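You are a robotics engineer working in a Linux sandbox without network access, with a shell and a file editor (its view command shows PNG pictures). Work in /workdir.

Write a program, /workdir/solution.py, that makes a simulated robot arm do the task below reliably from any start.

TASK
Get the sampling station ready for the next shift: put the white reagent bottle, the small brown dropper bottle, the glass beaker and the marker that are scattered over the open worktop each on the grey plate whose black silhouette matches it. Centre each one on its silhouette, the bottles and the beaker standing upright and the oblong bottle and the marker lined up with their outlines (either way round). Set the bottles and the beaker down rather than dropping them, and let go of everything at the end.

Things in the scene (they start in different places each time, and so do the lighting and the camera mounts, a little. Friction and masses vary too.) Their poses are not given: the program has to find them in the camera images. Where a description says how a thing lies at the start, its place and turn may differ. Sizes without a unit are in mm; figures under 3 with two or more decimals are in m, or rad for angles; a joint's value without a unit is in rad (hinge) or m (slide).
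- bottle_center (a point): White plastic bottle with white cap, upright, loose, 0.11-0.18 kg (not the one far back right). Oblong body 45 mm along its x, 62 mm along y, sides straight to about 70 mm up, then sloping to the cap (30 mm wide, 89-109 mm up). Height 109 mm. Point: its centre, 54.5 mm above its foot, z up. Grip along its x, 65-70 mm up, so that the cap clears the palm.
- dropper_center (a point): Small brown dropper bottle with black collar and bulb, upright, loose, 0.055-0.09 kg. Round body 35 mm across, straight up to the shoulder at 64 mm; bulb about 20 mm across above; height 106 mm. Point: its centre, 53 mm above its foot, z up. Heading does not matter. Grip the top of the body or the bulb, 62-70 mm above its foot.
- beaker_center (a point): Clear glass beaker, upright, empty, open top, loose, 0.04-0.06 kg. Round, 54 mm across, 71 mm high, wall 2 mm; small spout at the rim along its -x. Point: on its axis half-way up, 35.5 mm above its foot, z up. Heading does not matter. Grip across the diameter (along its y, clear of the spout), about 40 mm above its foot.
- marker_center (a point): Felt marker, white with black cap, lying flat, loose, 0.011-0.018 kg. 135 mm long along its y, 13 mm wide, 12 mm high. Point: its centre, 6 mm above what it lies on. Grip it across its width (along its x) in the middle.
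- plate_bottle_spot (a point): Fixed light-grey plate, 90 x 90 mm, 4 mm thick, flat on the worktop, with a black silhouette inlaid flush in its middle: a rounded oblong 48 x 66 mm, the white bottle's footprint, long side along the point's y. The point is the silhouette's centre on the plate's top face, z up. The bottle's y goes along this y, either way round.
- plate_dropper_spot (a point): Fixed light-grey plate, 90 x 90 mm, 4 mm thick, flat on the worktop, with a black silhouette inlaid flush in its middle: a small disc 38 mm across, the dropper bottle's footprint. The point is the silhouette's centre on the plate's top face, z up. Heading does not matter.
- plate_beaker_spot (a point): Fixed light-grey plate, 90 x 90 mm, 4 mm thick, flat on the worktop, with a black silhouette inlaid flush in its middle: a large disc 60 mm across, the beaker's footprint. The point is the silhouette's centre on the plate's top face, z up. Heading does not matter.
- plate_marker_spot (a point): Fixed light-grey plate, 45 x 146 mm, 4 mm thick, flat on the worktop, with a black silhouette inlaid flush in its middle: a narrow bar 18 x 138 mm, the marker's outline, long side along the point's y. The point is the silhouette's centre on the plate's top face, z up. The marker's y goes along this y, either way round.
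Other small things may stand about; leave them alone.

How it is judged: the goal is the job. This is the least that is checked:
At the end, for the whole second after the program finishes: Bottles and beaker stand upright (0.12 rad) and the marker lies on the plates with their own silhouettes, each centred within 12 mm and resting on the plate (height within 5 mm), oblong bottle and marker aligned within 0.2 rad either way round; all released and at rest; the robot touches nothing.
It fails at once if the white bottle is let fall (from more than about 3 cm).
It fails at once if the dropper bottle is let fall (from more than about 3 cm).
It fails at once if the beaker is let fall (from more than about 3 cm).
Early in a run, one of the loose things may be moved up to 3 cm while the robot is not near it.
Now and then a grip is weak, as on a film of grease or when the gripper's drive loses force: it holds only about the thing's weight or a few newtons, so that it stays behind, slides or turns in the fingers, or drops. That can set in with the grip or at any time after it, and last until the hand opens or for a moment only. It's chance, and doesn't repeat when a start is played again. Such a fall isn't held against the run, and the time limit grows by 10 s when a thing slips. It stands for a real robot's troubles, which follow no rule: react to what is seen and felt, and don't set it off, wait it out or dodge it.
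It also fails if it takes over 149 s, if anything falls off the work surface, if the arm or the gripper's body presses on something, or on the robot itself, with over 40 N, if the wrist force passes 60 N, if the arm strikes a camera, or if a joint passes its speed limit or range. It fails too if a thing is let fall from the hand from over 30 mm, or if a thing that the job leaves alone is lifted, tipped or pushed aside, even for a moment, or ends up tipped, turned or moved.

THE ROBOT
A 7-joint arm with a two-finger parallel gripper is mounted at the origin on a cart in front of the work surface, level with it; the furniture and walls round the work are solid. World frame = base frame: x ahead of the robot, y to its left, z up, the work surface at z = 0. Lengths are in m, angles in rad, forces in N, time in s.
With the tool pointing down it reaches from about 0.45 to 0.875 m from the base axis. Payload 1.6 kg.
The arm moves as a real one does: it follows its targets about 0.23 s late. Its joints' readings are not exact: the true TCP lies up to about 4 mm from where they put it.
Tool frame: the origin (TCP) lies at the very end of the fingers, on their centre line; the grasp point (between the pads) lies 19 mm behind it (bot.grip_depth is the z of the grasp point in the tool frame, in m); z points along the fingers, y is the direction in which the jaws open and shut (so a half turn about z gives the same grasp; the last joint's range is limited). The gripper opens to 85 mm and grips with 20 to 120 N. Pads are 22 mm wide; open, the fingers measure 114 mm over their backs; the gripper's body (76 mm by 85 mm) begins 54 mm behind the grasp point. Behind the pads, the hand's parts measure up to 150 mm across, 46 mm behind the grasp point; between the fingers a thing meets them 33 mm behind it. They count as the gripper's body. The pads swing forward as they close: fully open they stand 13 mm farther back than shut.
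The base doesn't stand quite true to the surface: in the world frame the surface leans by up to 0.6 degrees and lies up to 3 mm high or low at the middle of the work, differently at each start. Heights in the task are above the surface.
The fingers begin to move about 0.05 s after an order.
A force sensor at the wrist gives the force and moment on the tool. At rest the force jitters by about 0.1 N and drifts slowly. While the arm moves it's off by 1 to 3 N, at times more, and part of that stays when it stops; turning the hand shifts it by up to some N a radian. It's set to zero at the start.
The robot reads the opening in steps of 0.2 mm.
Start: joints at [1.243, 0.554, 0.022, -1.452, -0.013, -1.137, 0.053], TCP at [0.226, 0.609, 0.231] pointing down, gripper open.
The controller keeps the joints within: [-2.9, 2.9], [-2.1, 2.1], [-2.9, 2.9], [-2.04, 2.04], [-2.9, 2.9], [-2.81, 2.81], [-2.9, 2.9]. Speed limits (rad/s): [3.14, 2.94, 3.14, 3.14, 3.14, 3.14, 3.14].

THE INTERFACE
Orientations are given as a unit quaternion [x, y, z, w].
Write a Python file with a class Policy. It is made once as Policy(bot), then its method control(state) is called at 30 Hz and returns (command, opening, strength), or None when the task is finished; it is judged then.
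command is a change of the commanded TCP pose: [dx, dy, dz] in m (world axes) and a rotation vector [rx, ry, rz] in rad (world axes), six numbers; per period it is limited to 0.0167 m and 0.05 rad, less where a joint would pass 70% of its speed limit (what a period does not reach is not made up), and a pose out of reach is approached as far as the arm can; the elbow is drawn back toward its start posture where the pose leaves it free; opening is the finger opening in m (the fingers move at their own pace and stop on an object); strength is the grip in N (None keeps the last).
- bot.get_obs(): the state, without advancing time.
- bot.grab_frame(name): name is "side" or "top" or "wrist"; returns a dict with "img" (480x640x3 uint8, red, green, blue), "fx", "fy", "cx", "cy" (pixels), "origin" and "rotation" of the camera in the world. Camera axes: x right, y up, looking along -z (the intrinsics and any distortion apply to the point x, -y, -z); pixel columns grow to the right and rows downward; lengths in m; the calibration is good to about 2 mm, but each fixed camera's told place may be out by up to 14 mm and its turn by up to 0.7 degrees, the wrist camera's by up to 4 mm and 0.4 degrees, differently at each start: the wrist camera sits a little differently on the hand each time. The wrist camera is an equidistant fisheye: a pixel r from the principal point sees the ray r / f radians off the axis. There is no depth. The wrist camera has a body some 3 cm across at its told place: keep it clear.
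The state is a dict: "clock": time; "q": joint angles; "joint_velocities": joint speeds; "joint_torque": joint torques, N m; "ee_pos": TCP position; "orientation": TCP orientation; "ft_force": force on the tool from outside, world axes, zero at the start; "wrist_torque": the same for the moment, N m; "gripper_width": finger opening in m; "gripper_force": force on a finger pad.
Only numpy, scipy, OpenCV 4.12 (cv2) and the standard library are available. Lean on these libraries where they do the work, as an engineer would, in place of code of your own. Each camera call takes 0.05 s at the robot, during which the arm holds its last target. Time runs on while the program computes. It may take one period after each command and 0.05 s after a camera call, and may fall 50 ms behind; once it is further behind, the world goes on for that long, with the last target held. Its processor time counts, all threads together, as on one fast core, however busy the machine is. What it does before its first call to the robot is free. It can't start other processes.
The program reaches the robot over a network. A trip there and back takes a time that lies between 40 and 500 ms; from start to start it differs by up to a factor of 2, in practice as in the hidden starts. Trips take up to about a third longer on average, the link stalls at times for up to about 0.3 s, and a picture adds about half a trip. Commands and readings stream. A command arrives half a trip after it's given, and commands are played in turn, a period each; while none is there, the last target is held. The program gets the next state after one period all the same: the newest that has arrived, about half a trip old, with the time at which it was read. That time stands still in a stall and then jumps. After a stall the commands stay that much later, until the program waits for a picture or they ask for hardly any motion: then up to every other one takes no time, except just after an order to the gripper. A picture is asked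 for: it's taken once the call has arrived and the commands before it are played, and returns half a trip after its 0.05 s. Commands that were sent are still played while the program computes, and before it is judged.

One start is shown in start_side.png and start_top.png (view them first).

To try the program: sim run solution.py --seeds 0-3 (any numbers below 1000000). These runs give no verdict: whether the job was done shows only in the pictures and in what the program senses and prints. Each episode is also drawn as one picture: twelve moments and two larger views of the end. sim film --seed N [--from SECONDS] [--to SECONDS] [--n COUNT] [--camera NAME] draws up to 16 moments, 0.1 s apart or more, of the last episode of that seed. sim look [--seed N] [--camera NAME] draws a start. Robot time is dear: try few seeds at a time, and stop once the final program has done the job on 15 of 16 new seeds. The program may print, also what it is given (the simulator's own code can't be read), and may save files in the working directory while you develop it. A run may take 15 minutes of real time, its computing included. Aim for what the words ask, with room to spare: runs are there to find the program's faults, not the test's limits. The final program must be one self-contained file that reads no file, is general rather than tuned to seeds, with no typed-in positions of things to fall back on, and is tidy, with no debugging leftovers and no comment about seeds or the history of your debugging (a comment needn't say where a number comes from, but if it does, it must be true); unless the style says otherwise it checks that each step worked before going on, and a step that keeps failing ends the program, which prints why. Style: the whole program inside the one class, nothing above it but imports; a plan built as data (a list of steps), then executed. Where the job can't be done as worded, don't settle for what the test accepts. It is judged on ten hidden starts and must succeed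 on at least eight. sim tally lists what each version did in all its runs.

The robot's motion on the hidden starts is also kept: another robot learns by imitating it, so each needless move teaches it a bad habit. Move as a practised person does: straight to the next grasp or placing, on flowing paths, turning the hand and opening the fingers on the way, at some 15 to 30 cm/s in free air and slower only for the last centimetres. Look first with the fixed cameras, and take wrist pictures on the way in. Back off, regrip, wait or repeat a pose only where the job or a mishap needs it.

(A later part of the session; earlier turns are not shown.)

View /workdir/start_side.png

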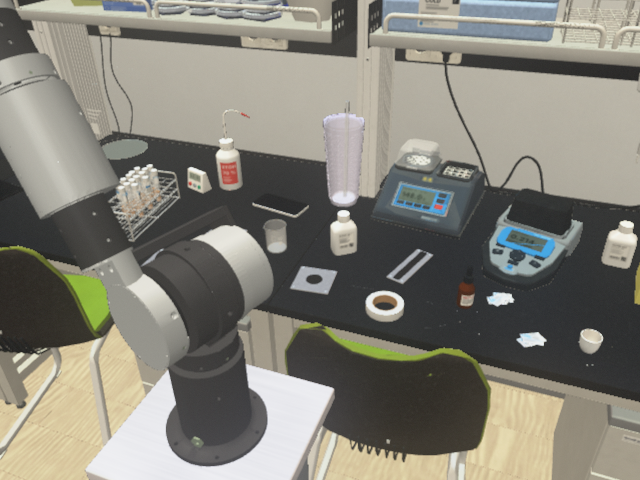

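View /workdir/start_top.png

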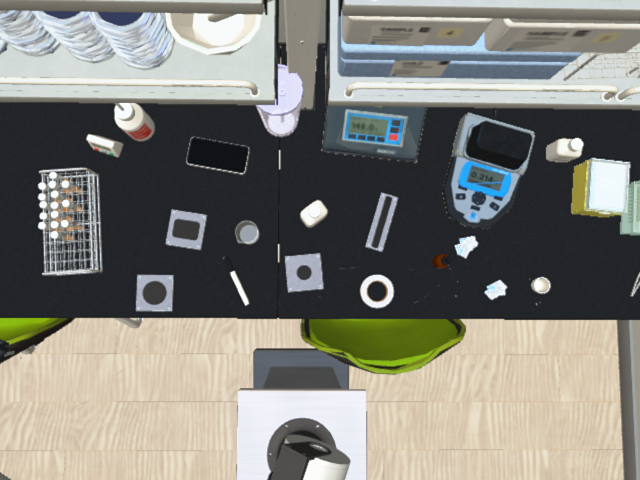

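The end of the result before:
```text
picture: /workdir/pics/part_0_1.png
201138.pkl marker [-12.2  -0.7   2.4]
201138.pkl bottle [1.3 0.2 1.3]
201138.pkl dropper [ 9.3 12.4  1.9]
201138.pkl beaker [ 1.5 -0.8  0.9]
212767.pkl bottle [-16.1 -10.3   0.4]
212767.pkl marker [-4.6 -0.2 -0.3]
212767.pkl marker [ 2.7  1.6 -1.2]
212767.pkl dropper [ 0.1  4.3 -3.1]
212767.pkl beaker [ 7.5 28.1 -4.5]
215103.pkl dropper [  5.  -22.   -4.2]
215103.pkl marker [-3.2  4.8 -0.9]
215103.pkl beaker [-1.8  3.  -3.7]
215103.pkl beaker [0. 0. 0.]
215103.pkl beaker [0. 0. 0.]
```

View /workdir/pics/part_0_1.png

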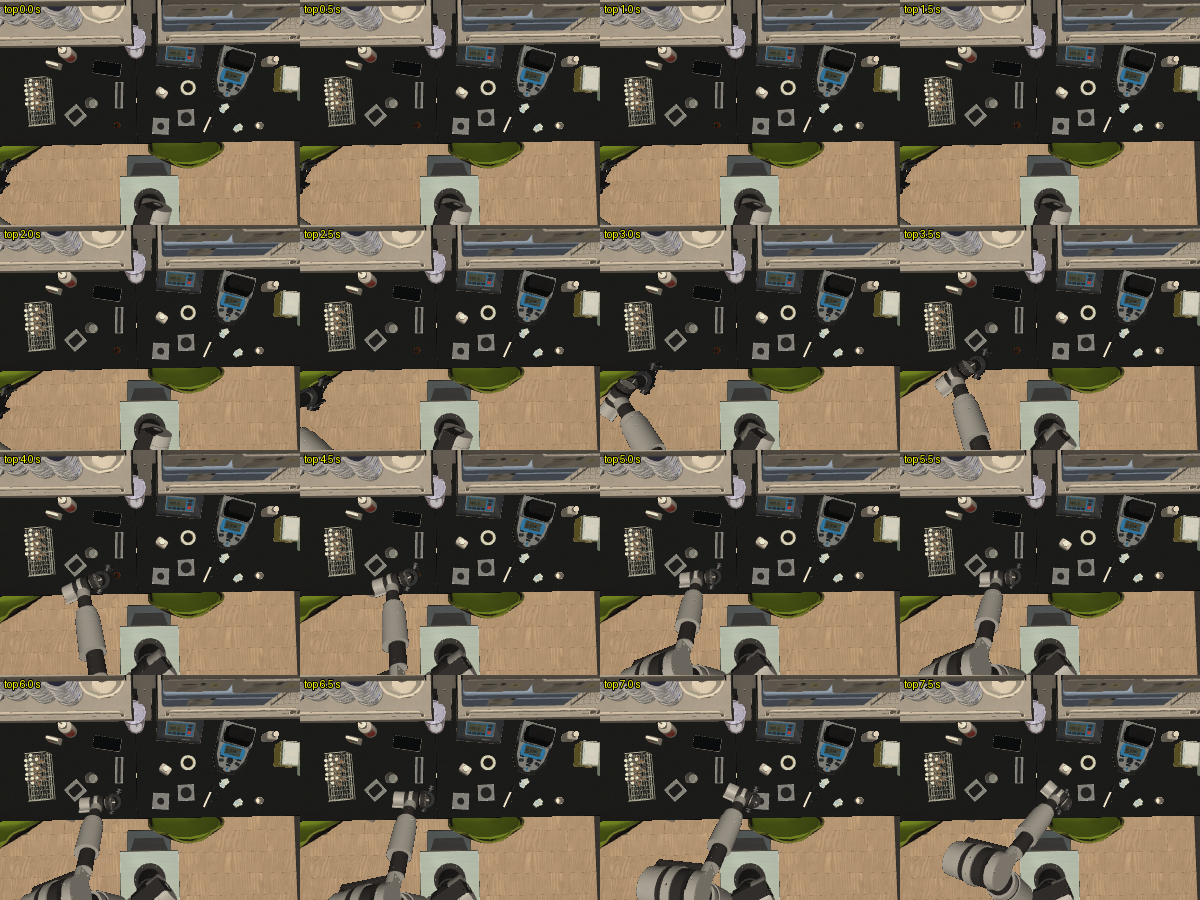

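```bash
cd /workdir; python3 - <<'E'
s=open('solution.py').read()
i=s.index('    # --------------------------------------------------------------- cameras')
head='''import itertools
import time
from collections import deque
from types import SimpleNamespace

import cv2
import numpy as np
from scipy.optimize import least_squares
from scipy.spatial.transform import Rotation


class Policy:
    """Puts the bottle, the dropper, the beaker and the marker on their plates.

    The top camera finds everything roughly. From that a plan is built, as a list of steps,
    and executed by a generator that yields once per control period. Wrist pictures taken on
    the way refine each target. A move is a sum of smooth, overlapping strokes. A step that
    goes wrong raises Mishap, and the steps that put it right are spliced into the plan.

    A hand pose is [x, y, z, yaw, pitch]: the TCP, the heading of the tool's x axis and a tilt
    about the jaw axis. A thing's own frame has its origin at the centre of its foot.
    """

    class Mishap(Exception):
        """A step did not do what it should."""

    RATE = 30
    GRIP_FORCE = 25.0
    WEAK_GRIP = 6.0             # pad force below which the grip counts as failing
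    FULL_OPENING = 0.085
    GRIP_DEPTH = 0.0187         # grasp point behind the TCP
    PLATE_HEIGHT = 0.004
    LOOK_HEIGHT = 0.155         # TCP height of the empty hand in transit
    SEARCH_HEIGHT = 0.21        # TCP height from which a dropped thing is looked for
    CARRY_GAP = 0.055           # between a carried thing and the worktop
    TRAVEL_SPEED = 0.28
    CARRY_SPEED = 0.23
    LIFT_SPEED = 0.22
    TOUCH_SPEED = 0.009
    TURN_SPEED = 1.25
    SHOULDER = (0.0, 0.0, 0.281)
    WRIST_LENGTH = 0.3085       # from the wrist's centre to the TCP
    EASY_REACH = 0.52           # nearer to the base than this the elbow has to swing out
    WRIST_ROOM = (0.67, 0.62)   # x and |y| limits that keep the wrist off shelves and apparatus
    MAX_MISHAPS = 5             # recoveries allowed for each thing
    WORKTOP = ((0.34, 0.71), (-0.48, 0.50))          # x and y limits of the open worktop
    FINGER_FACET = (0.011, 0.0433, -0.0574)          # bright facet behind an open pad, tool frame

    # width: between the jaws; grip: TCP height at the grasp; opening: on the way in;
    # oblong: its heading matters; bulk: spheres (x, y, z, radius) that stand in for it;
    # lying: (roll about its axis, height of its axis, width) for each way it can lie toppled;
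    # waist: where along its axis it is gripped then.
    THINGS = {
        "bottle": dict(width=0.044, grip=0.049, opening=0.085, oblong=True,
                       bulk=((0, 0, 0.034, 0.034), (0, 0, 0.055, 0.034), (0, 0, 0.093, 0.016)),
                       lying=((0.0, 0.022, 0.061), (np.pi / 2, 0.031, 0.044)), waist=0.055),
        "dropper": dict(width=0.033, grip=0.041, opening=0.070, oblong=False,
                        bulk=((0, 0, 0.018, 0.018), (0, 0, 0.047, 0.018), (0, 0, 0.072, 0.012),
                              (0, 0, 0.095, 0.011)),
                        lying=((0.0, 0.0175, 0.035),), waist=0.040),
        "beaker": dict(width=0.054, grip=0.025, opening=0.085, oblong=False,
                       bulk=((0, 0, 0.030, 0.030), (0, 0, 0.047, 0.034)),
                       lying=((0.0, 0.027, 0.054),), waist=0.045),
        "marker": dict(width=0.012, grip=0.002, opening=0.045, oblong=True,
                       bulk=((0, -0.06, 0.006, 0.007), (0, 0, 0.006, 0.007), (0, 0.06, 0.006, 0.007)),
                       lying=(), waist=None),
    }
    # Boxes (low corner, high corner) in the tool frame: open fingers, links, body, camera.
    HAND = (((-0.013, -0.057, -0.040), (0.013, 0.057, 0.0)),
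            ((-0.020, -0.075, -0.110), (0.020, 0.075, -0.035)),
            ((-0.040, -0.045, -0.300), (0.040, 0.045, -0.070)),
            ((0.045, -0.020, -0.165), (0.085, 0.020, -0.125)))

    FETCH = ("approach", "grasp", "carry", "set_down", "release", "verify")
    REGRIP = ("put_back", "release", "reach") + FETCH[1:]

    def __init__(self, bot):
        cv2.setNumThreads(1)
        self.models = self._build_models()
        self.bot = bot
        self.state = bot.get_obs()
        tool = Rotation.from_quat(self.state["orientation"]).as_matrix()
        self.pose = np.r_[self.state["ee_pos"], self._heading(tool), 0.0]     # as commanded
        self.recent = deque([self.pose] * 6, maxlen=6)   # the arm is near the oldest of these
        self.queue = np.zeros((0, 5))                    # pose increments still to be sent
        self.opening = self.FULL_OPENING
        self.mount = None                # wrist camera in the tool frame
        self.things = {}                 # name -> pose on the worktop
        self.plates = {}                 # name -> pose in the top picture and wrist sightings
        self.warp = np.zeros(4)          # top camera's error: shift x, shift y, turn, scale
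        self.lean = np.zeros(3)          # worktop: height, slope along x, slope along y
        self.held = None                 # the thing in the hand, in the tool frame
        self.period_start = time.process_time()
        self.script = self._run()

    def control(self, state):
        self.state, self.period_start = state, time.process_time()
        if next(self.script, "finished") == "finished":
            return None
        before = self.pose
        if len(self.queue):
            self.pose, self.queue = before + self.queue[0], self.queue[1:]
        self.recent.append(self.pose)
        turn = Rotation.from_matrix(self._tool_axes(self.pose) @ self._tool_axes(before).T)
        return np.r_[self.pose[:3] - before[:3], turn.as_rotvec()], self.opening, self.GRIP_FORCE

    def _breathe(self):
        """Lets a command out during a long computation, so that the arm keeps moving."""
        if len(self.queue) and time.process_time() - self.period_start > 0.018:
            yield

    # ------------------------------------------------------------------ plan

    def _run(self):
        try:
            yield from self._survey()
            yield from self._execute(self._build_plan())
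            print("Done: every thing is on its plate.")
        except self.Mishap as mishap:
            print(f"Stopped: {mishap}")
        yield from self._drain()

    def _build_plan(self):
        """The plan: a list of (action, thing) steps."""
        crowding = {}
        order = min(itertools.permutations(self.THINGS), key=lambda o: self._order_cost(o, crowding))
        return ([(action, name) for name in order for action in self.FETCH]
                + [("inspect", order[0])])

    def _order_cost(self, order, crowding):
        """Empty travel plus how crowded the hand is at each end (kept in crowding for reuse)."""
        here, total = self.pose[:2], 0.0
        for i, name in enumerate(order):
            thing, spot = self.things[name], self._spot(name)
            key = (name, frozenset(order[:i]))
            if key not in crowding:
                scene = {other: self._spot(other) if other in order[:i] else pose
                         for other, pose in self.things.items()}
                crowding[key] = sum(self._crowding(self._upright_grasps(name, at), name, scene).min()
                                    for at in (thing, spot))
            total += np.linalg.norm(thing.pos[:2] - here) + crowding[key]
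            here = spot.pos[:2]
        return total

    def _execute(self, plan):
        """Runs the steps in turn. A step may return further actions, which are done next."""
        mishaps = dict.fromkeys(self.THINGS, 0)
        while plan:
            action, name = plan.pop(0)
            try:
                further = yield from getattr(self, f"_{action}")(name)
            except self.Mishap as mishap:
                mishaps[name] += 1
                print(f"{self.state['clock']:.1f} s, {action} {name}: {mishap}")
                if mishaps[name] > self.MAX_MISHAPS:
                    self._brake()
                    raise self.Mishap(f"the {name} keeps failing: {mishap}") from None
                further = ["recover"]
                plan = [step for step in plan if step[1] != name or step[0] == "inspect"]
            plan = [(action, name) for action in further or ()] + plan

    # ----------------------------------------------------------------- steps

    def _survey(self):
        """Finds the plates and the things in the top picture."""
        self._calibrate_wrist_camera()
        view = self._picture("top")
        taken = []
        for name in [f"{name} plate" for name in self.THINGS] + list(self.THINGS):
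            found = yield from self._find(view, name, np.transpose(self.WORKTOP), taken)
            if found is None:
                raise self.Mishap(f"the top camera does not show the {name}")
            taken.append(found.pos[:2])
            if name in self.THINGS:
                found.from_top = True
                self.things[name] = found
            else:
                self.plates[name.split()[0]] = SimpleNamespace(top=found, sightings=[])

    def _approach(self, name):
        """Flies to the thing, looks at it on the way in and comes down around it."""
        thing, goal = self.things[name], self._grasp_pose(name)
        self.opening = max(self.opening, self.THINGS[name]["opening"])
        self._travel(np.r_[self._middle(name)[:2], self.LOOK_HEIGHT, goal[3], 0.0], name)
        yield from self._until_in_view(name, 14)
        view = self._picture("wrist")
        yield from self._sight_plates(view)
        for other, pose in self.things.items():
            if other == name or (pose.from_top and np.linalg.norm(pose.pos - thing.pos) < 0.15):
                found = yield from self._find_again(view, other)
                if found and (other == name or found.shown > 0.8):
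                    self.things[other] = found
        if self.things[name] is thing:
            raise self.Mishap("it is not where it was expected")
        yield from self._reach(name)

    def _reach(self, name):
        """Brings the open fingers round the thing."""
        goal = self._grasp_pose(name)
        self.opening = self.THINGS[name]["opening"]
        self._descend(goal, name)
        resting = self.state["ft_force"]
        for _ in range(len(self.queue) + 2 * self.RATE):
            yield
            if np.linalg.norm(self.state["ft_force"] - resting) > 12:
                raise self.Mishap("the hand ran into something")
            if len(self.queue) < 3 and np.linalg.norm(self.state["ee_pos"] - goal[:3]) < 0.005:
                return
        raise self.Mishap("the hand did not get there")

    def _grasp(self, name):
        thing = self.things[name]
        wide, self.opening = self.opening, 0.0
        for _ in range(self.RATE):
            yield
            if self.state["gripper_width"] < wide - 0.005:
                break
        yield from self._jaws_settle()
        width = self.state["gripper_width"]
        if abs(width - self._grip_width(name)) > 0.006:
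            raise self.Mishap(f"the jaws closed to {width * 1000:.0f} mm")
        hand = np.r_[self.state["ee_pos"], self.pose[3:]]
        axes = self._tool_axes(hand)
        self.held = SimpleNamespace(
            pos=axes.T @ (thing.pos - hand[:3]) * [1, 0, 1], rot=axes.T @ thing.rot, width=width,
            hang=hand[2] - self._surface(hand[:2]), taken_at=hand, slid=0.0)
        self._check_grip()

    def _carry(self, name):
        """Lifts the thing and brings it over its plate, looking at both on the way in."""
        self._travel(self._place_pose(name), name)
        while len(self.queue) > 14:
            yield
            self._check_grip()
        view = self._picture("wrist")
        yield from self._measure_held(view, name)
        yield from self._sight_plates(view, name)

    def _set_down(self, name):
        yield from self._lower(self._place_pose(name), name)

    def _put_back(self, name):
        yield from self._lower(self.held.taken_at + [0, 0, self.held.slid, 0, 0], name)

    def _lower(self, goal, name):
        """Lowers the held thing until its weight is felt to leave the hand. A slippery grip
        passes on next to no force, so going well past the expected height counts as down too."""
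        self._descend(goal + [0, 0, 0.0005 + min(abs(self.held.slid), 0.004), 0, 0], name)
        overshoot = 0.005 + abs(self.held.slid)
        forces, clock = deque(maxlen=8), None
        for _ in range(len(self.queue) + 6 * self.RATE):
            yield
            z, force = self.state["ee_pos"][2], self.state["ft_force"][2]
            near = z < goal[2] + 0.006
            forces.append(force)
            if not near:
                self._check_grip(early=False)
            if force - np.median(forces) > (1.8 if near else 7.0) or z < goal[2] - overshoot:
                self.queue = np.array([[0, 0, z - self.pose[2], 0, 0]])
                return
            if not len(self.queue) and self.state["clock"] != clock and z - self.pose[2] < 0.0055:
                self.queue = np.array([[0, 0, -self.TOUCH_SPEED / self.RATE, 0, 0]])
            clock = self.state["clock"]
        raise self.Mishap("it did not come down")

    def _release(self, name):
        axes = self._tool_axes(self.pose)
        self.things[name] = self._placement(self.state["ee_pos"] + axes @ self.held.pos,
                                            axes @ self.held.rot)
        free = self.held.width + 0.006
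        self.opening, self.held = self.THINGS[name]["opening"], None
        for _ in range(2 * self.RATE):
            yield
            if self.state["gripper_width"] > free:
                return
        raise self.Mishap("the jaws did not open")

    def _verify(self, name):
        """Rises from the thing and checks in passing that it sits on its silhouette."""
        level = abs(self.pose[4]) < 0.3
        self._travel(np.r_[self.pose[:2], self.LOOK_HEIGHT, self.pose[3], 0.0], name)
        while len(self.queue) > (8 if level else 0):
            yield
        view = self._picture("wrist")
        yield from self._sight_plates(view)
        found = yield from self._confirm(view, name)
        if found is None:
            raise self.Mishap("it is not where it was let go")
        self.things[name] = found
        if not self._is_placed(name):
            raise self.Mishap("it is not yet on its silhouette")

    def _inspect(self, _):
        """A last look from above, in case something was shifted after it had been placed."""
        yield from self._drain()
        view = self._picture("top")
        for name, thing in self.things.items():
            if (yield from self._confirm(view, name, 0.004)) is None:
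                found = yield from self._find(view, name, self._square(thing.pos, 0.045), self._taken(name),
                                              over_plates=True)
                if found and found.score > 0.75 and np.linalg.norm(found.pos - thing.pos) > 0.009:
                    print(f"The {name} has been shifted on its plate.")
                    self.things[name] = found
                    yield from self._execute([(action, name) for action in self.FETCH])

    def _recover(self, name):
        """Stops, works out where the thing now is, and returns the actions that finish its job."""
        self._brake()
        if self.held:
            yield from self._drain()
            yield from self._jaws_settle()
            if self.state["gripper_width"] > 0.004:
                yield from self._measure_held(self._picture("wrist"), name)
            if self.state["gripper_width"] > 0.004:
                self.held.width = self.state["gripper_width"]
                if np.linalg.norm(self.pose[:2] - self._place_pose(name)[:2]) < 0.015:
                    return self.FETCH[3:]
                if np.linalg.norm(self.pose[:2] - self.held.taken_at[:2]) < 0.04:
                    return self.REGRIP
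                return self.FETCH[2:]
            self.things[name] = self._placement(np.r_[self.state["ee_pos"][:2], 0.0], np.eye(3))
            self.held = None
        else:
            self.opening = self.FULL_OPENING
            yield from self._wait(8)
        yield from self._search(name)
        return () if self._is_placed(name) else self.FETCH

    def _search(self, name):
        """Finds a lost thing, standing or toppled: first from the hand, then from above."""
        last, yaw = self._middle(name)[:2], self._future()[-1, 3]
        behind = last - 0.025 * np.array([np.cos(yaw), np.sin(yaw)])
        behind *= max(1.0, 0.44 / np.linalg.norm(behind))
        aside = np.array([0.45, last[1] - 0.4 * np.sign(last[1])])
        for camera, xy, turn, area in (
                ("wrist", behind, yaw, self._square(last, 0.2)),
                ("top", aside, np.arctan2(aside[1], aside[0]), np.transpose(self.WORKTOP))):
            self._travel(np.r_[xy, self.SEARCH_HEIGHT, turn, 0.0], name)
            yield from self._wait(12)
            self.opening = self.FULL_OPENING
            yield from self._drain()
            yield from self._wait(6)
            area = np.clip(area, *np.transpose(self.WORKTOP))
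            found = yield from self._find(self._picture(camera), name, area, self._taken(name),
                                          toppled=True, over_plates=True)
            if found and found.score > 0.6:
                self.things[name] = found
                return
        raise self.Mishap("it cannot be found")

    # ---------------------------------------------------------------- checks

    def _check_grip(self, early=True):
        """A failing grip is given up only while the thing is still over where it came from."""
        if self.state["gripper_width"] < self.held.width - 0.004:
            raise self.Mishap("it is slipping from the fingers")
        if (early and self.state["gripper_force"] < self.WEAK_GRIP
                and np.linalg.norm(self.pose[:2] - self.held.taken_at[:2]) < 0.015):
            raise self.Mishap("the grip is weak")

    def _jaws_settle(self):
        readings = deque(maxlen=3)
        for _ in range(2 * self.RATE):
            readings.append((self.state["clock"], self.state["gripper_width"]))
            elapsed, closed = np.subtract(readings[-1], readings[0])
            if elapsed > 0.05 and abs(closed) < 0.0005:
                return
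            yield

    def _is_placed(self, name):
        thing, spot = self.things[name], self._spot(name)
        askew = abs(np.sin(self._heading(thing.rot) - self._heading(spot.rot)))
        return (not self._is_toppled(thing) and np.linalg.norm((thing.pos - spot.pos)[:2]) < 0.007
                and not (self.THINGS[name]["oblong"] and askew > 0.11))

    @staticmethod
    def _is_toppled(pose):
        return pose.rot[2, 2] < 0.5

    # ------------------------------------------------------- grasps and places

    def _middle(self, name):
        thing = self.things[name]
        return thing.pos + self.models[name].middle * thing.rot[:, 2]

    def _taken(self, name):
        return [self._middle(other)[:2] for other in self.things if other != name]

    def _lying(self, name):
        """The entry of THINGS[name]["lying"] that a toppled thing matches."""
        roll = np.arccos(abs(self.things[name].rot[2, 0]))
        return min(self.THINGS[name]["lying"], key=lambda way: abs(way[0] - roll))

    def _grip_width(self, name):
        return self._lying(name)[2] if self._is_toppled(self.things[name]) else self.THINGS[name]["width"]

    def _any_yaw(self):
        return self._future()[-1, 3] + np.arange(24) * np.pi / 12

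    def _upright_grasps(self, name, at):
        """Hand poses that grip a standing thing: across its width, and clear of the spout."""
        heading = self._heading(at.rot)
        yaws = heading + np.array([0.5, -0.5]) * np.pi if self.THINGS[name]["oblong"] else self._any_yaw()
        if name == "beaker":
            yaws = yaws[np.abs(np.cos(yaws - heading)) > 0.75]
        return np.array([[*at.pos[:2], at.pos[2] + self.THINGS[name]["grip"], yaw, 0.0] for yaw in yaws])

    def _toppled_grasps(self, name, at, tilt):
        """Hand poses that grip a lying thing, leaning over its top end by the given tilt."""
        heading = np.arctan2(at.rot[1, 2], at.rot[0, 2])
        point = at.pos + self.THINGS[name]["waist"] * at.rot[:, 2]
        point[2] += max(0.027 - self._lying(name)[1], 0.002)
        poses = np.array([[*point, heading, tilt], [*point, heading + np.pi, -tilt]])
        poses[:, :3] += self.GRIP_DEPTH * self._tool_axes(poses)[:, :, 2]
        return poses

    def _grasp_pose(self, name):
        """A toppled thing is gripped at a slant, so that a quarter turn of the hand stands it up.
        If there is no room for that, it is gripped from above, to be laid down a better way."""
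        thing = self.things[name]
        if not self._is_toppled(thing):
            return self._best(self._upright_grasps(name, thing), name)
        slanted = self._toppled_grasps(name, thing, np.pi / 4)
        return self._best(np.vstack([slanted, self._toppled_grasps(name, thing, 0.0)]), name,
                          np.array([0, 0, 12, 12]))

    def _place_pose(self, name):
        """The hand pose at which the held thing rests on its silhouette."""
        spot, up = self._spot(name), self.held.rot[:, 2]
        poses = np.zeros((24, 5))
        poses[:, 3] = self._any_yaw()
        if up[2] > -0.35:
            axes = self._tool_axes(poses)
            poses[:, :3] = spot.pos + [0, 0, self._lying(name)[1]] - axes @ (
                self.held.pos + self.models[name].middle * up)
            next_grasps = [self._toppled_grasps(name, self._placement(pose[:3] + rot @ self.held.pos,
                                                                      rot @ self.held.rot), np.pi / 4)
                           for pose, rot in zip(poses, axes)]
            return self._best(poses, name, np.array([3 * self._awkwardness(grasps, name).min()
                                                     for grasps in next_grasps]))
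        poses[:, 4] = -np.arctan2(up[0], -up[2])
        askew = np.zeros(24)
        if self.THINGS[name]["oblong"]:
            held_heading = self._heading(self._tool_axes(poses[0]) @ self.held.rot)
            poses[:, 3] += self._heading(spot.rot) - held_heading
            askew[np.arange(24) % 12 > 0] = 12 if abs(poses[0, 4]) > 0.3 else np.inf
        poses[:, :3] = spot.pos - self._tool_axes(poses) @ self.held.pos
        return self._best(poses, name, askew)

    def _best(self, poses, name, extra=0.0):
        """Of several hand poses, the one that is comfortable and needs the least turning."""
        bearing = np.arctan2(poses[:, 1], poses[:, 0])
        poses[:, 3] = bearing + self._wrap(poses[:, 3] - bearing)
        turning = np.abs(poses[:, 3] - self._future()[-1, 3])
        return poses[np.argmin(turning + self._awkwardness(poses, name) + extra)]

    def _awkwardness(self, poses, name):
        """A penalty for each hand pose that strains the arm or crowds the surroundings."""
        axes = self._tool_axes(poses)
        slanted = np.abs(poses[:, 4]) > 0.3
        wrist = poses[:, :3] - self.WRIST_LENGTH * axes[:, :, 2]
        outward = wrist[:, :2] / np.linalg.norm(wrist[:, :2], axis=1)[:, None]
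        forearm = np.c_[0.7 * outward, np.full(len(poses), -0.7)]
        bend = np.cross(axes[:, :, 2], forearm)
        sine = np.linalg.norm(bend, axis=1)
        twist = np.arccos(np.clip(np.sum(bend * axes[:, :, 1], axis=1) / sine, -1, 1))
        cramped = (np.maximum(0.47 - np.linalg.norm(wrist - self.SHOULDER, axis=1), 0)
                   + np.maximum(np.abs(wrist[:, :2]) - self.WRIST_ROOM, 0).sum(axis=1)
                   + 0.2 * np.maximum(0.5 - sine, 0))
        return (0.4 * twist + 100 * np.maximum(twist - np.where(slanted, 2.45, 1.9), 0)
                + 800 * slanted * cramped + 5 * self._crowding(poses, name, self.things))

    def _spheres(self, name, pose):
        bulk = np.array(self.THINGS[name]["bulk"])
        return np.c_[pose.pos + bulk[:, :3] @ pose.rot.T, bulk[:, 3]]

    def _crowding(self, poses, name, scene):
        """For each hand pose, a penalty that grows as the open hand nears the other things."""
        spheres = np.vstack([self._spheres(other, pose) for other, pose in scene.items() if other != name])
        local = (spheres[:, :3] - poses[:, None, :3]) @ self._tool_axes(poses)
        gaps = [np.linalg.norm(local - np.clip(local, low, high), axis=2) - spheres[:, 3]
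                for low, high in self.HAND]
        return (np.maximum(0.02 - np.min(gaps, axis=(0, 2)), 0) / 0.01) ** 2

    # ---------------------------------------------------------------- motion

    @staticmethod
    def _tool_axes(pose):
        angles = np.stack([pose[..., 3], pose[..., 4], np.full_like(pose[..., 3], np.pi)], axis=-1)
        return Rotation.from_euler("ZYX", angles).as_matrix()

    @staticmethod
    def _wrap(angle):
        return (angle + np.pi) % (2 * np.pi) - np.pi

    @staticmethod
    def _heading(rot):
        return np.arctan2(rot[1, 0], rot[0, 0])

    def _stroke(self, change, ramp=0.4):
        """Increments that make up a change of pose, with a bell-edged speed profile."""
        change = np.asarray(change, float)
        cruise = max(np.linalg.norm(change[:2]) / (self.CARRY_SPEED if self.held else self.TRAVEL_SPEED),
                     abs(change[2]) / self.LIFT_SPEED,
                     np.hypot(change[3], 2 * change[4]) / self.TURN_SPEED)
        speed = np.convolve(np.ones(int(cruise * self.RATE) + 1),
                            np.hanning(int(ramp * self.RATE) + 2)[1:-1])
        return np.outer(speed / speed.sum(), change)

    def _with(self, stroke, delay=0):
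        """The queue as it would be with a stroke added after a delay."""
        queue = np.zeros((max(len(self.queue), delay + len(stroke)), 5))
        queue[:len(self.queue)] = self.queue
        queue[delay:delay + len(stroke)] += stroke
        return queue

    def _future(self, queue=None):
        queue = self.queue if queue is None else queue
        return self.pose + np.vstack([np.zeros(5), np.cumsum(queue, axis=0)])

    def _brake(self):
        self.queue = np.outer([0.7, 0.4, 0.15], self.recent[-1] - self.recent[-2])

    def _drain(self):
        while len(self.queue):
            yield

    @staticmethod
    def _wait(periods):
        for _ in range(periods):
            yield

    def _floor(self, path, name):
        """The lowest safe TCP height at each pose of a path."""
        hang, reach = 0.0, 0.060
        if self.held:
            hang = self.held.hang
            reach = 0.075 if name == "marker" or self._is_toppled(self.things[name]) else 0.045
            if np.abs(path[:, 4]).max() > 0.3:
                hang, reach = 0.06 + abs(self.held.slid), 0.15
        floor = np.full(len(path), hang + self.CARRY_GAP)
        for other, pose in self.things.items():
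            if self.held and other == name:
                continue
            for x, y, z, radius in self._spheres(other, pose):
                gap = np.hypot(path[:, 0] - x, path[:, 1] - y) - radius - (0.04 if pose.from_top else 0.018)
                floor = np.where(gap < reach, np.maximum(floor, z + radius + hang + 0.025), floor)
                floor = np.where(gap < 0.075, np.maximum(floor, z + radius - 0.015), floor)
        return floor

    def _add_when_clear(self, stroke, name, end):
        """Starts a stroke as early as the way allows. Close to the pose end, which the hand
        is leaving or entering, the floor drops away as a narrow funnel."""
        for delay in range(len(self.queue) + 1):
            path = self._future(self._with(stroke, delay))
            away = np.linalg.norm((path - end) * [1, 1, 0, 0.05, 0.08], axis=1)
            floor = np.minimum(self._floor(path, name) - 0.012, end[2] - 0.002 + 0.025 * (away / 0.004) ** 2)
            if np.all((path[:, 2] > floor) | (away < 0.001)):
                break
        self.queue = self._with(stroke, delay)

    def _travel(self, goal, name):
        """Rises as far as needed and swings over to the goal, staying at cruising height."""
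        start = self._future()[-1]
        stroke = self._stroke((goal - start) * [1, 1, 0, 1, 1], ramp=0.6)
        share = np.r_[0, np.cumsum(np.linalg.norm(stroke, axis=1) + 1e-12)]
        share /= share[-1]
        middle = (start[:2] + goal[:2]) / 2
        radius = min((np.linalg.norm(start[:2]) + np.linalg.norm(goal[:2])) / 2, self.EASY_REACH)
        bow = middle * max(radius / np.linalg.norm(middle) - 1, 0)
        stroke[:, :2] += np.outer(np.diff(4 * share * (1 - share)), bow)
        height = max(self._floor(start + np.cumsum(stroke, axis=0), name).max(), goal[2])
        if height < start[2] - 0.001:
            stroke[:, 2] = np.diff(share) * (height - start[2])
        elif height > start[2] + 0.001:
            self.queue = self._with(self._stroke([0, 0, height - start[2], 0, 0]))
        if np.abs(stroke.sum(axis=0)).max() > 0.001:
            self._add_when_clear(stroke, name, self.pose)

    def _descend(self, goal, name):
        """Bends the move under way toward the goal and sinks to it."""
        change = goal - self._future()[-1]
        self.queue = self._with(self._stroke(change * [1, 1, 0, 1, 1]))
        self._add_when_clear(self._stroke(change * [0, 0, 1, 0, 0], ramp=0.5), name, goal)

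    def _until_in_view(self, name, lead):
        """Waits until at most lead periods of the move are left and the fingers hide nothing."""
        spheres = self._spheres(name, self.things[name])
        points = np.vstack([centre + self._ring(size, size, size, 0.0)
                            for centre, size in zip(spheres[:, :3], spheres[:, 3] + 0.015)])
        for _ in range(len(self.queue) + 6):
            if len(self.queue) <= lead:
                pose = self.recent[0]
                axes = self._tool_axes(pose)
                view = SimpleNamespace(**vars(self.mount.lens), origin=pose[:3] + axes @ self.mount.pos,
                                       axes=axes @ self.mount.axes, gap=self.state["gripper_width"])
                if self._visible(view, self._project(view, points)).mean() > 0.92:
                    return
            yield

'''
t=s[i:]
def rep(a,b):
    global t
    assert a in t,a
    t=t.replace(a,b)
rep('''        self.state = self.bot.get_obs()
        return''','''        self.state, self.period_start = self.bot.get_obs(), time.process_time()
        return''')
rep('''gap=self.state["gripper_width"], image=image,''','''gap=self.state["gripper_width"], hidden=[], image=image,''')
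rep('''        return view

    def _calibrate''','''        if not wrist:
            view.origin += np.r_[self._warp_terms(view.origin[:2]) @ self.warp, view.origin[2] * self.warp[3]]
            view.axes = self._about_z(self.warp[2]) @ view.axes
        return view

    def _calibrate''')
rep('''    def _view(self, frame, wrist):
''','''    def _view(self, frame, wrist):
        """A picture with its camera, corrected for what is known of the camera's error."""
''')
rep('getattr(view, "hidden", ())','view.hidden')
rep('''        view.hidden = []
        for name, thing in self.things.items():
            if name == carried:
                thing = self._placement(view.tool_pos + view.tool_axes @ self.held.pos,
                                        view.tool_axes @ self.held.rot)
''','''        for name, thing in self.things.items():
            if name == carried:
                thing = self._held_pose(view)
''')
rep('''            yield
        view.hidden = []''','''            yield from self._breathe()
        view.hidden = []''')
rep('''    def _warp_terms(self''','''    def _ground(self, xy):
        """The height of the plate or the worktop at a place."""
        for name in self.plates:
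            spot = self._spot(name)
            corners = self.models[f"{name} plate"].parts[0][0]
            if np.all(np.abs((xy - spot.pos[:2]) @ spot.rot[:2, :2]) < corners.max(axis=0)[:2]):
                return spot.pos[2]
        return self._surface(xy)

    def _warp_terms(self''')
rep('''        return pos[:2] + half * np.array([[-1, -1], [-1, 1], [1, 1], [1, -1]])''','''        """An area: its low and its high corner."""
        return pos[:2] + half * np.array([[-1, -1], [1, 1]])''')
rep('score=score, from_top=False','score=score, shown=0.0, from_top=False')
rep('"solid", 0.055','"solid", 0.048');rep('"brown", 0.045','"brown", 0.036')
rep('np.minimum(values, 110) + 2 *','np.minimum(values, 90) + 2.5 *')
rep('''        scores = np.clip(4 * (bright - dark) / (bright + dark + 1), -0.2, 1).mean(axis=1)''','''        scores = np.clip(4 * (bright - dark) / (bright + dark + 1), -0.1, 1).mean(axis=1)''')
j=t.index('    def _blobs(')
t=t[:j]+'''    def _blobs(self, view, model, area):
        """World xy of the blobs within an area that could be the model."""
        grid = itertools.product(*np.linspace(*area, 3).T, (0, 2 * model.middle))
        pixels = self._project(view, np.array(list(grid)))
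        low = np.clip(pixels.min(axis=0) - 30, 0, [600, 440]).astype(int)
        high = np.clip(pixels.max(axis=0) + 30, low + 40, [640, 480]).astype(int)
        shrink = 2 if view.wrist else 1
        window = np.s_[low[1]:high[1]:shrink, low[0]:high[0]:shrink]
        scale = self._scale(view, np.r_[area.mean(axis=0), model.middle]) / shrink
        grey = view.grey[window]
        bench = np.percentile(grey, 30)

        def above(level):
            return (grey > bench + level * (250 - bench)).astype(np.uint8)

        def opened(mask, size):
            kernel = cv2.getStructuringElement(cv2.MORPH_ELLIPSE, (int(size * scale) | 1,) * 2)
            return cv2.morphologyEx(mask, cv2.MORPH_OPEN, kernel)

        if model.blob == "hole":
            masks, sizes = [1 - above(level) for level in (0.2, 0.35, 0.5)], (700, 3600)
        elif model.blob == "solid":
            masks, sizes = [opened(above(level), 0.036) for level in (0.12, 0.4, 0.8)], (1000, 9000)
        elif model.blob == "thin":
            white = [above(level) for level in (0.55, 0.85, 0.96)]
            masks, sizes = [mask - opened(mask, 0.022) for mask in white], (500, 2200)
        else:
            masks, sizes = [cv2.dilate((view.brown[window] > 18).astype(np.uint8), None)], (150, 4000)
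        blobs = []
        for mask in masks:
            _, _, stats, centres = cv2.connectedComponentsWithStats(mask, connectivity=4)
            for size, centre in zip(stats[1:, 4] * (1000 / scale) ** 2, centres[1:]):
                if sizes[0] < size < sizes[1]:
                    xy = self._unproject(view, low + shrink * centre, model.middle)
                    if all(np.linalg.norm(xy - other) > 0.008 for other in blobs):
                        blobs.append(xy)
        return blobs

    def _find(self, view, name, area, taken, toppled=False, over_plates=False):
        """The best fit of a model within an area, or None. toppled: it may be lying as well;
        over_plates: it may overlap a plate, where it makes no blob of its own."""
        model = self.models[name]
        stances = [(np.eye(3), self.PLATE_HEIGHT if model.blob == "hole" else 0.0, model.turn)]
        if toppled:
            stances += [(Rotation.from_euler("YZ", [np.pi / 2, roll]).as_matrix(), height, 2 * np.pi)
                        for roll, height, _ in self.THINGS[name]["lying"]]
        rounds = [(self._blobs(view, model, area), 0.016 if toppled else 0.010)]
        if over_plates:
            rounds.append(([self._spot(plate).pos[:2] + offset for plate in self.plates
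                            for offset in itertools.product((-0.04, 0, 0.04), repeat=2)], 0.022))
        best = self._placement(np.zeros(3), np.eye(3))
        for places, reach in rounds:
            places = [xy for xy in places if np.all((area[0] < xy) & (xy < area[1]))
                      and all(np.linalg.norm(xy - other) > 0.04 for other in taken)]
            for stance in stances:
                guesses = []
                for xy in places:
                    guesses.append(self._spin(view, model, xy, stance, reach))
                    yield from self._breathe()
                for guess in sorted(guesses, key=lambda pose: -pose.score)[:3]:
                    if guess.score > 0.3:
                        freedom = [0.01, 0.01, 0, 0, 0, 0.2 if stance[2] else 0]
                        fit = self._refine(view, model, guess, freedom, reaches=(6, 4, 3))
                        fit.score *= min(1.0, 0.3 + fit.shown)
                        best = max(best, fit, key=lambda pose: pose.score)
                        yield from self._breathe()
            if best.score > 0.8:
                break
        return self._orient(view, name, best) if best.score > 0.5 else None

    def _spin(self, view, model, xy, stance, reach):
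        """The best rough fit near a place, over all headings of one stance."""
        tipped, height, turn = stance
        level, tries = self._ground(xy) + height, []
        for yaw in np.arange(max(round(turn * 12 / np.pi), 1)) * np.pi / 12:
            rot = self._about_z(yaw) @ tipped
            offset = rot @ [0, -0.022 if model.blob == "thin" else 0, model.middle]
            tries.append(self._slide(view, model, self._placement(np.r_[xy - offset[:2], level], rot), reach))
        return max(tries, key=lambda pose: pose.score)

    def _find_again(self, view, name):
        """Finds a thing near its last known place."""
        thing = self.things[name]
        if not thing.from_top:
            found = yield from self._confirm(view, name)
            if found and found.score > 0.7:
                return self._orient(view, name, found)
        return (yield from self._find(view, name, self._square(self._middle(name), 0.07), self._taken(name),
                                      toppled=self._is_toppled(thing), over_plates=not thing.from_top))

    def _confirm(self, view, name, reach=0.010):
        """Fits a thing that should lie much as it is known to; None if it does not."""
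        model, thing = self.models[name], self.things[name]
        toppled = self._is_toppled(thing)
        known = thing if toppled else self._placement(np.r_[thing.pos[:2], self._ground(thing.pos[:2])],
                                                      self._about_z(self._heading(thing.rot)))
        freedom = [0.005, 0.005, 0, 0, 0, 0.1 if model.turn or toppled else 0]
        best = self._refine(view, model, known, freedom, reaches=(4, 3))
        yield from self._breathe()
        if best.score < 0.7:
            fit = self._refine(view, model, self._slide(view, model, known, reach), freedom)
            best = fit if fit.score > best.score + 0.1 else best
        return best if best.score > 0.45 else None

    def _held_pose(self, view):
        return self._placement(view.tool_pos + view.tool_axes @ self.held.pos, view.tool_axes @ self.held.rot)

    def _measure_held(self, view, name):
        """Checks whether a bottle or the beaker has slid or turned in the fingers, and notes how."""
        model, known = self.models[name], self._held_pose(view)
        if name == "marker" or self._is_toppled(known):
            return
        jaws, up = view.tool_axes[:, 1], known.rot[:, 2]
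        axes = np.c_[np.cross(jaws, up), jaws, up]
        freedom = [0.001, 0.001, 0.002, 0, 0.01, 0]
        unchanged = self._refine(view, model, known, freedom, axes, (4, 3))
        if unchanged.score > 0.75 and self.state["gripper_width"] > self.held.width - 0.004:
            return
        pivot = view.tool_pos - self.GRIP_DEPTH * view.tool_axes[:, 2]
        guesses = []
        for slide, angle in itertools.product(np.arange(0, 0.064, 0.004), (0, -0.12, 0.12, -0.25, 0.25)):
            turn = Rotation.from_rotvec(angle * jaws).as_matrix()
            guess = self._placement(pivot + turn @ (known.pos - slide * up - pivot), turn @ known.rot)
            guess.score = self._slide(view, model, guess, 0).score - 0.3 * abs(angle)
            guesses.append(guess)
            yield from self._breathe()
        best = max((self._refine(view, model, guess, freedom, axes, (4, 3))
                    for guess in sorted(guesses, key=lambda pose: -pose.score)[:3]), key=lambda pose: pose.score)
        if best.score > max(unchanged.score + 0.2, 0.55):
            slide = (known.pos - best.pos) @ up
            self.held.pos = view.tool_axes.T @ (best.pos - view.tool_pos) * [1, 0, 1]
            self.held.rot = view.tool_axes.T @ best.rot
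            self.held.hang += slide
            self.held.slid += slide
            print(f"{self.state['clock']:.1f} s: the {name} has slid {slide * 1000:.0f} mm in the fingers")

    def _orient(self, view, name, pose):
        """Settles what the outline leaves open: which end is which, or where the spout is."""
        if name == "marker":
            return self._find_dark_end(view, name, pose, 1, -0.0228, (0.030, 0.062), 0.012)
        if name == "dropper" and self._is_toppled(pose):
            return self._find_dark_end(view, name, pose, 2, 0.030, (0.066, 0.098), 0.017)
        if name == "beaker" and not self._is_toppled(pose):
            pose.rot = self._find_spout(view, pose)
        return pose

    def _find_dark_end(self, view, name, pose, axis, centre, span, flank):
        """The bright part, centred at centre on the given axis, fits either way round.
        The black part spans the given range beyond it and is darker than what flanks it."""
        model = self.models[name]
        turned = self._placement(pose.pos + 2 * centre * pose.rot[:, axis], self._about_z(np.pi) @ pose.rot)

        def darkness(guess):
            along = guess.rot[:, axis]
            points = [guess.pos + a * along + b * np.cross(along, [0, 0, 1]) + [0, 0, 0.006 * (axis == 1)]
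                      for b in (-flank, -0.003, 0.003, flank) for a in np.linspace(*span, 12)]
            pixels = self._project(view, np.array(points)).reshape(4, -1, 2).astype(np.float32)
            values = cv2.remap(view.grey, pixels, None, cv2.INTER_LINEAR)
            return np.median(np.minimum(values[0], values[3]) - values[1:3].mean(axis=0))

        if darkness(turned) > darkness(pose):
            return self._refine(view, model, turned, [0.01, 0.01, 0, 0, 0, 0.1])
        return pose

'''+t[t.index('    def _find_spout('):]
open('solution.py','w').write(head+t)
E
cat > dev/replay.py <<'E'
from common import *
import copy
def load(f):
    p=Policy(Bot(f['st'],{f['cam']:f}))
    for k,v in copy.deepcopy(f['mem']).items(): setattr(p,k,v)
    if p.held and not hasattr(p.held,'slid'): p.held.slid=0;p.held.hang=0;p.held.pos[2]+=.0015
    return p,p._picture(f['cam'])
if __name__=='__main__':
  ims=[]
  for fn in sys.argv[1:]:
    L,F=pickle.load(open(fn,'rb'))
    for f in F:
        if not f['step']: continue
        a,n=f['step'];p,v=load(f);tag='%s %.1f %s %s'%(fn[-10:-4],f['st']['clock'],a,n)
        if a=='carry' and n!='marker':
            k=p._held_pose(v);j,u=v.tool_axes[:,1],k.rot[:,2];ax=np.c_[np.cross(j,u),j,u]
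            r=p._refine(v,p.models[n],k,[.001,.001,.002,0,.01,0],ax,(4,3));run(p._measure_held(v,n));print(tag,'%.2f'%r.score,((r.pos-k.pos)@ax*1e3).round(1),run.ts.sum().round(3))
            ims.append(draw(p,v,[(n,r)],2,(200,130,440,370)))
        if a=='verify' and f['cam']=='wrist':
            run(p._sight_plates(v));r=run(p._confirm(v,n));sp=p._spot(n);print(tag,r and ('%.2f'%r.score,((r.pos-sp.pos)*1e3).round(1),round(float(np.sin(p._heading(r.rot)-p._heading(sp.rot))),2)))
            ims.append(draw(p,v,[(n,r)],2,(200,130,440,370)))
  cv2.imwrite('dev/a.png',cv2.resize(tile(ims[:20],5),None,fx=.8,fy=.8,interpolation=cv2.INTER_AREA))
E
python3 dev/replay.py data/run*; python3 dev/t_top.py | cut -c1-60 | head -50
```

View /workdir/dev/a.png

```text
201138 10.7 verify marker ('1.00', array([-2.2,  0.9, -0. ]), -0.0)
201138 16.3 carry bottle 0.92 [1.2 0.4 1.3] 0.005
201138 19.1 verify bottle ('0.60', array([ 0.3,  0.9, -0. ]), 0.02)
201138 23.4 carry dropper 0.83 [ 0.7 -0.3 -3.8] 0.005
201138 25.9 verify dropper ('0.83', array([-0.4,  0.8,  0. ]), -0.19)
201138 32.0 carry beaker 0.71 [-0.5 -0.9  2. ] 0.054
201138 34.8 verify beaker ('0.77', array([-0.5,  0.4,  0. ]), 0.39)
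212767 6.4 carry bottle 1.00 [ 0.2  0.3 -0.5] 0.003
212767 8.9 verify bottle ('0.71', array([-0.5,  1.4, -0. ]), -0.01)
212767 20.2 verify marker ('1.00', array([-0.1,  0.1,  0. ]), 0.0)
212767 24.9 carry dropper 0.89 [-0.8  0.5 -1.9] 0.003
212767 27.1 verify dropper ('1.00', array([ 1.6, -0.5, -0. ]), -0.94)
212767 33.1 carry beaker 0.76 [-1.7 -0.2  0.8] 0.003
212767 36.2 verify beaker ('0.74', array([1.8, 0.6, 0. ]), -0.75)
215103 6.8 carry dropper 0.92 [-1.6 -0.9  1.6] 0.003
215103 9.1 verify dropper ('0.75', array([ 1.7, -0.3, -0. ]), 0.07)
215103 17.7 verify marker ('0.98', array([-0.9, -0.3,  0. ]), -0.0)
215103 22.6 carry beaker 0.70 [-1.8 -0.4  5.3] 0.052
0 [1.   1.   1.   1.   1.   1.   0.72 1.  ] 0.5 rmin 0.411 x
1 [1.   1.   1.   0.99 1.   1.   0.81 1.  ] 0.53 rmin 0.413 
2 [1.   1.   0.99 0.93 0.95 0.88 0.81 1.  ] 0.49 rmin 0.432 
3 [1.   1.   1.   0.93 0.9  1.   0.78 1.  ] 0.51 rmin 0.442 
4 [1.   1.   1.   1.   0.85 0.96 0.78 1.  ] 0.5 rmin 0.418 x
5 [1.   1.   1.   0.88 0.77 0.89 0.82 1.  ] 0.52 rmin 0.430 
6 [1.   1.   1.   0.94 1.   0.92 0.85 1.  ] 0.49 rmin 0.444 
7 [1.   1.   1.   1.   0.89 0.78 0.69 1.  ] 0.52 rmin 0.401 
8 [1.   1.   1.   0.96 1.   1.   0.79 1.  ] 0.49 rmin 0.406 
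9 [0.99 1.   1.   0.89 0.95 1.   0.72 1.  ] 0.53 rmin 0.449 
10 [0.99 1.   1.   0.89 0.9  1.   0.82 1.  ] 0.52 rmin 0.409
11 [1.   1.   1.   0.96 0.83 1.   0.56 1.  ] 0.5 rmin 0.420 
12 [1.   1.   0.97 0.88 0.96 1.   0.78 1.  ] 0.47 rmin 0.457
13 [1.   1.   1.   0.98 1.   1.   0.88 1.  ] 0.34 rmin 0.439
14 [1.   1.   1.   0.97 0.98 0.86 0.69 1.  ] 0.55 rmin 0.393
15 [1.   1.   1.   0.96 0.83 0.81 0.71 1.  ] 0.52 rmin 0.455
16 [0.97 1.   1.   0.89 0.71 0.76 0.83 1.  ] 0.52 rmin 0.399
17 [1.   1.   1.   1.   0.83 0.79 0.81 1.  ] 0.27 rmin 0.415
18 [0.95 1.   1.   0.88 0.62 0.85 0.76 1.  ] 0.29 rmin 0.422
19 [1.   0.97 0.88 0.89 0.69 0.78 0.76 1.  ] 0.29 rmin 0.408
20 [1.   1.   1.   0.95 1.   1.   0.69 1.  ] 0.27 rmin 0.415
21 [1.   0.99 1.   0.94 0.94 0.89 0.78 1.  ] 0.3 rmin 0.431 
22 [1.   0.99 0.99 0.93 1.   0.81 0.9  1.  ] 0.45 rmin 0.398
23 [1.   1.   0.98 0.92 1.   1.   0.78 1.  ] 0.29 rmin 0.410
24 [1.   1.   1.   0.96 0.98 0.93 0.87 1.  ] 0.28 rmin 0.422
25 [1.   1.   0.98 0.93 1.   0.86 0.78 1.  ] 0.29 rmin 0.418
26 [0.99 1.   1.   0.94 0.85 0.79 0.73 1.  ] 0.26 rmin 0.398
27 [0.98 0.84 1.   0.88 1.   0.92 0.81 1.  ] 0.27 rmin 0.418
28 [1.   1.   1.   1.   0.91 1.   0.72 1.  ] 0.45 rmin 0.429
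29 [1.   1.   1.   0.96 0.96 1.   0.84 1.  ] 0.31 rmin 0.379
30 [1.   0.98 1.   0.93 1.   0.98 0.73 1.  ] 0.3 rmin 0.406 
31 [1.   1.   0.99 0.95 0.77 0.76 0.67 1.  ] 0.31 rmin 0.396
32 [1.   1.   1.   0.95 1.   0.75 0.82 1.  ] 0.26 rmin 0.401
33 [1.   1.   1.   0.99 0.98 0.82 0.81 1.  ] 0.3 rmin 0.393 
34 [1.   1.   1.   0.97 0.91 0.97 0.83 1.  ] 0.28 rmin 0.435
35 [1.   1.   1.   0.96 0.93 0.78 0.83 1.  ] 0.32 rmin 0.408
36 [1.   1.   1.   0.96 1.   0.78 0.68 1.  ] 0.31 rmin 0.416
37 [1.   1.   1.   0.96 0.81 0.69 0.82 1.  ] 0.27 rmin 0.403
38 [1.   1.   1.   1.   0.98 0.81 0.72 1.  ] 0.27 rmin 0.392
39 [1.   1.   1.   0.9  0.81 0.87 0.84 1.  ] 0.26 rmin 0.425
[ 0.0008  0.002  -0.0002]
```

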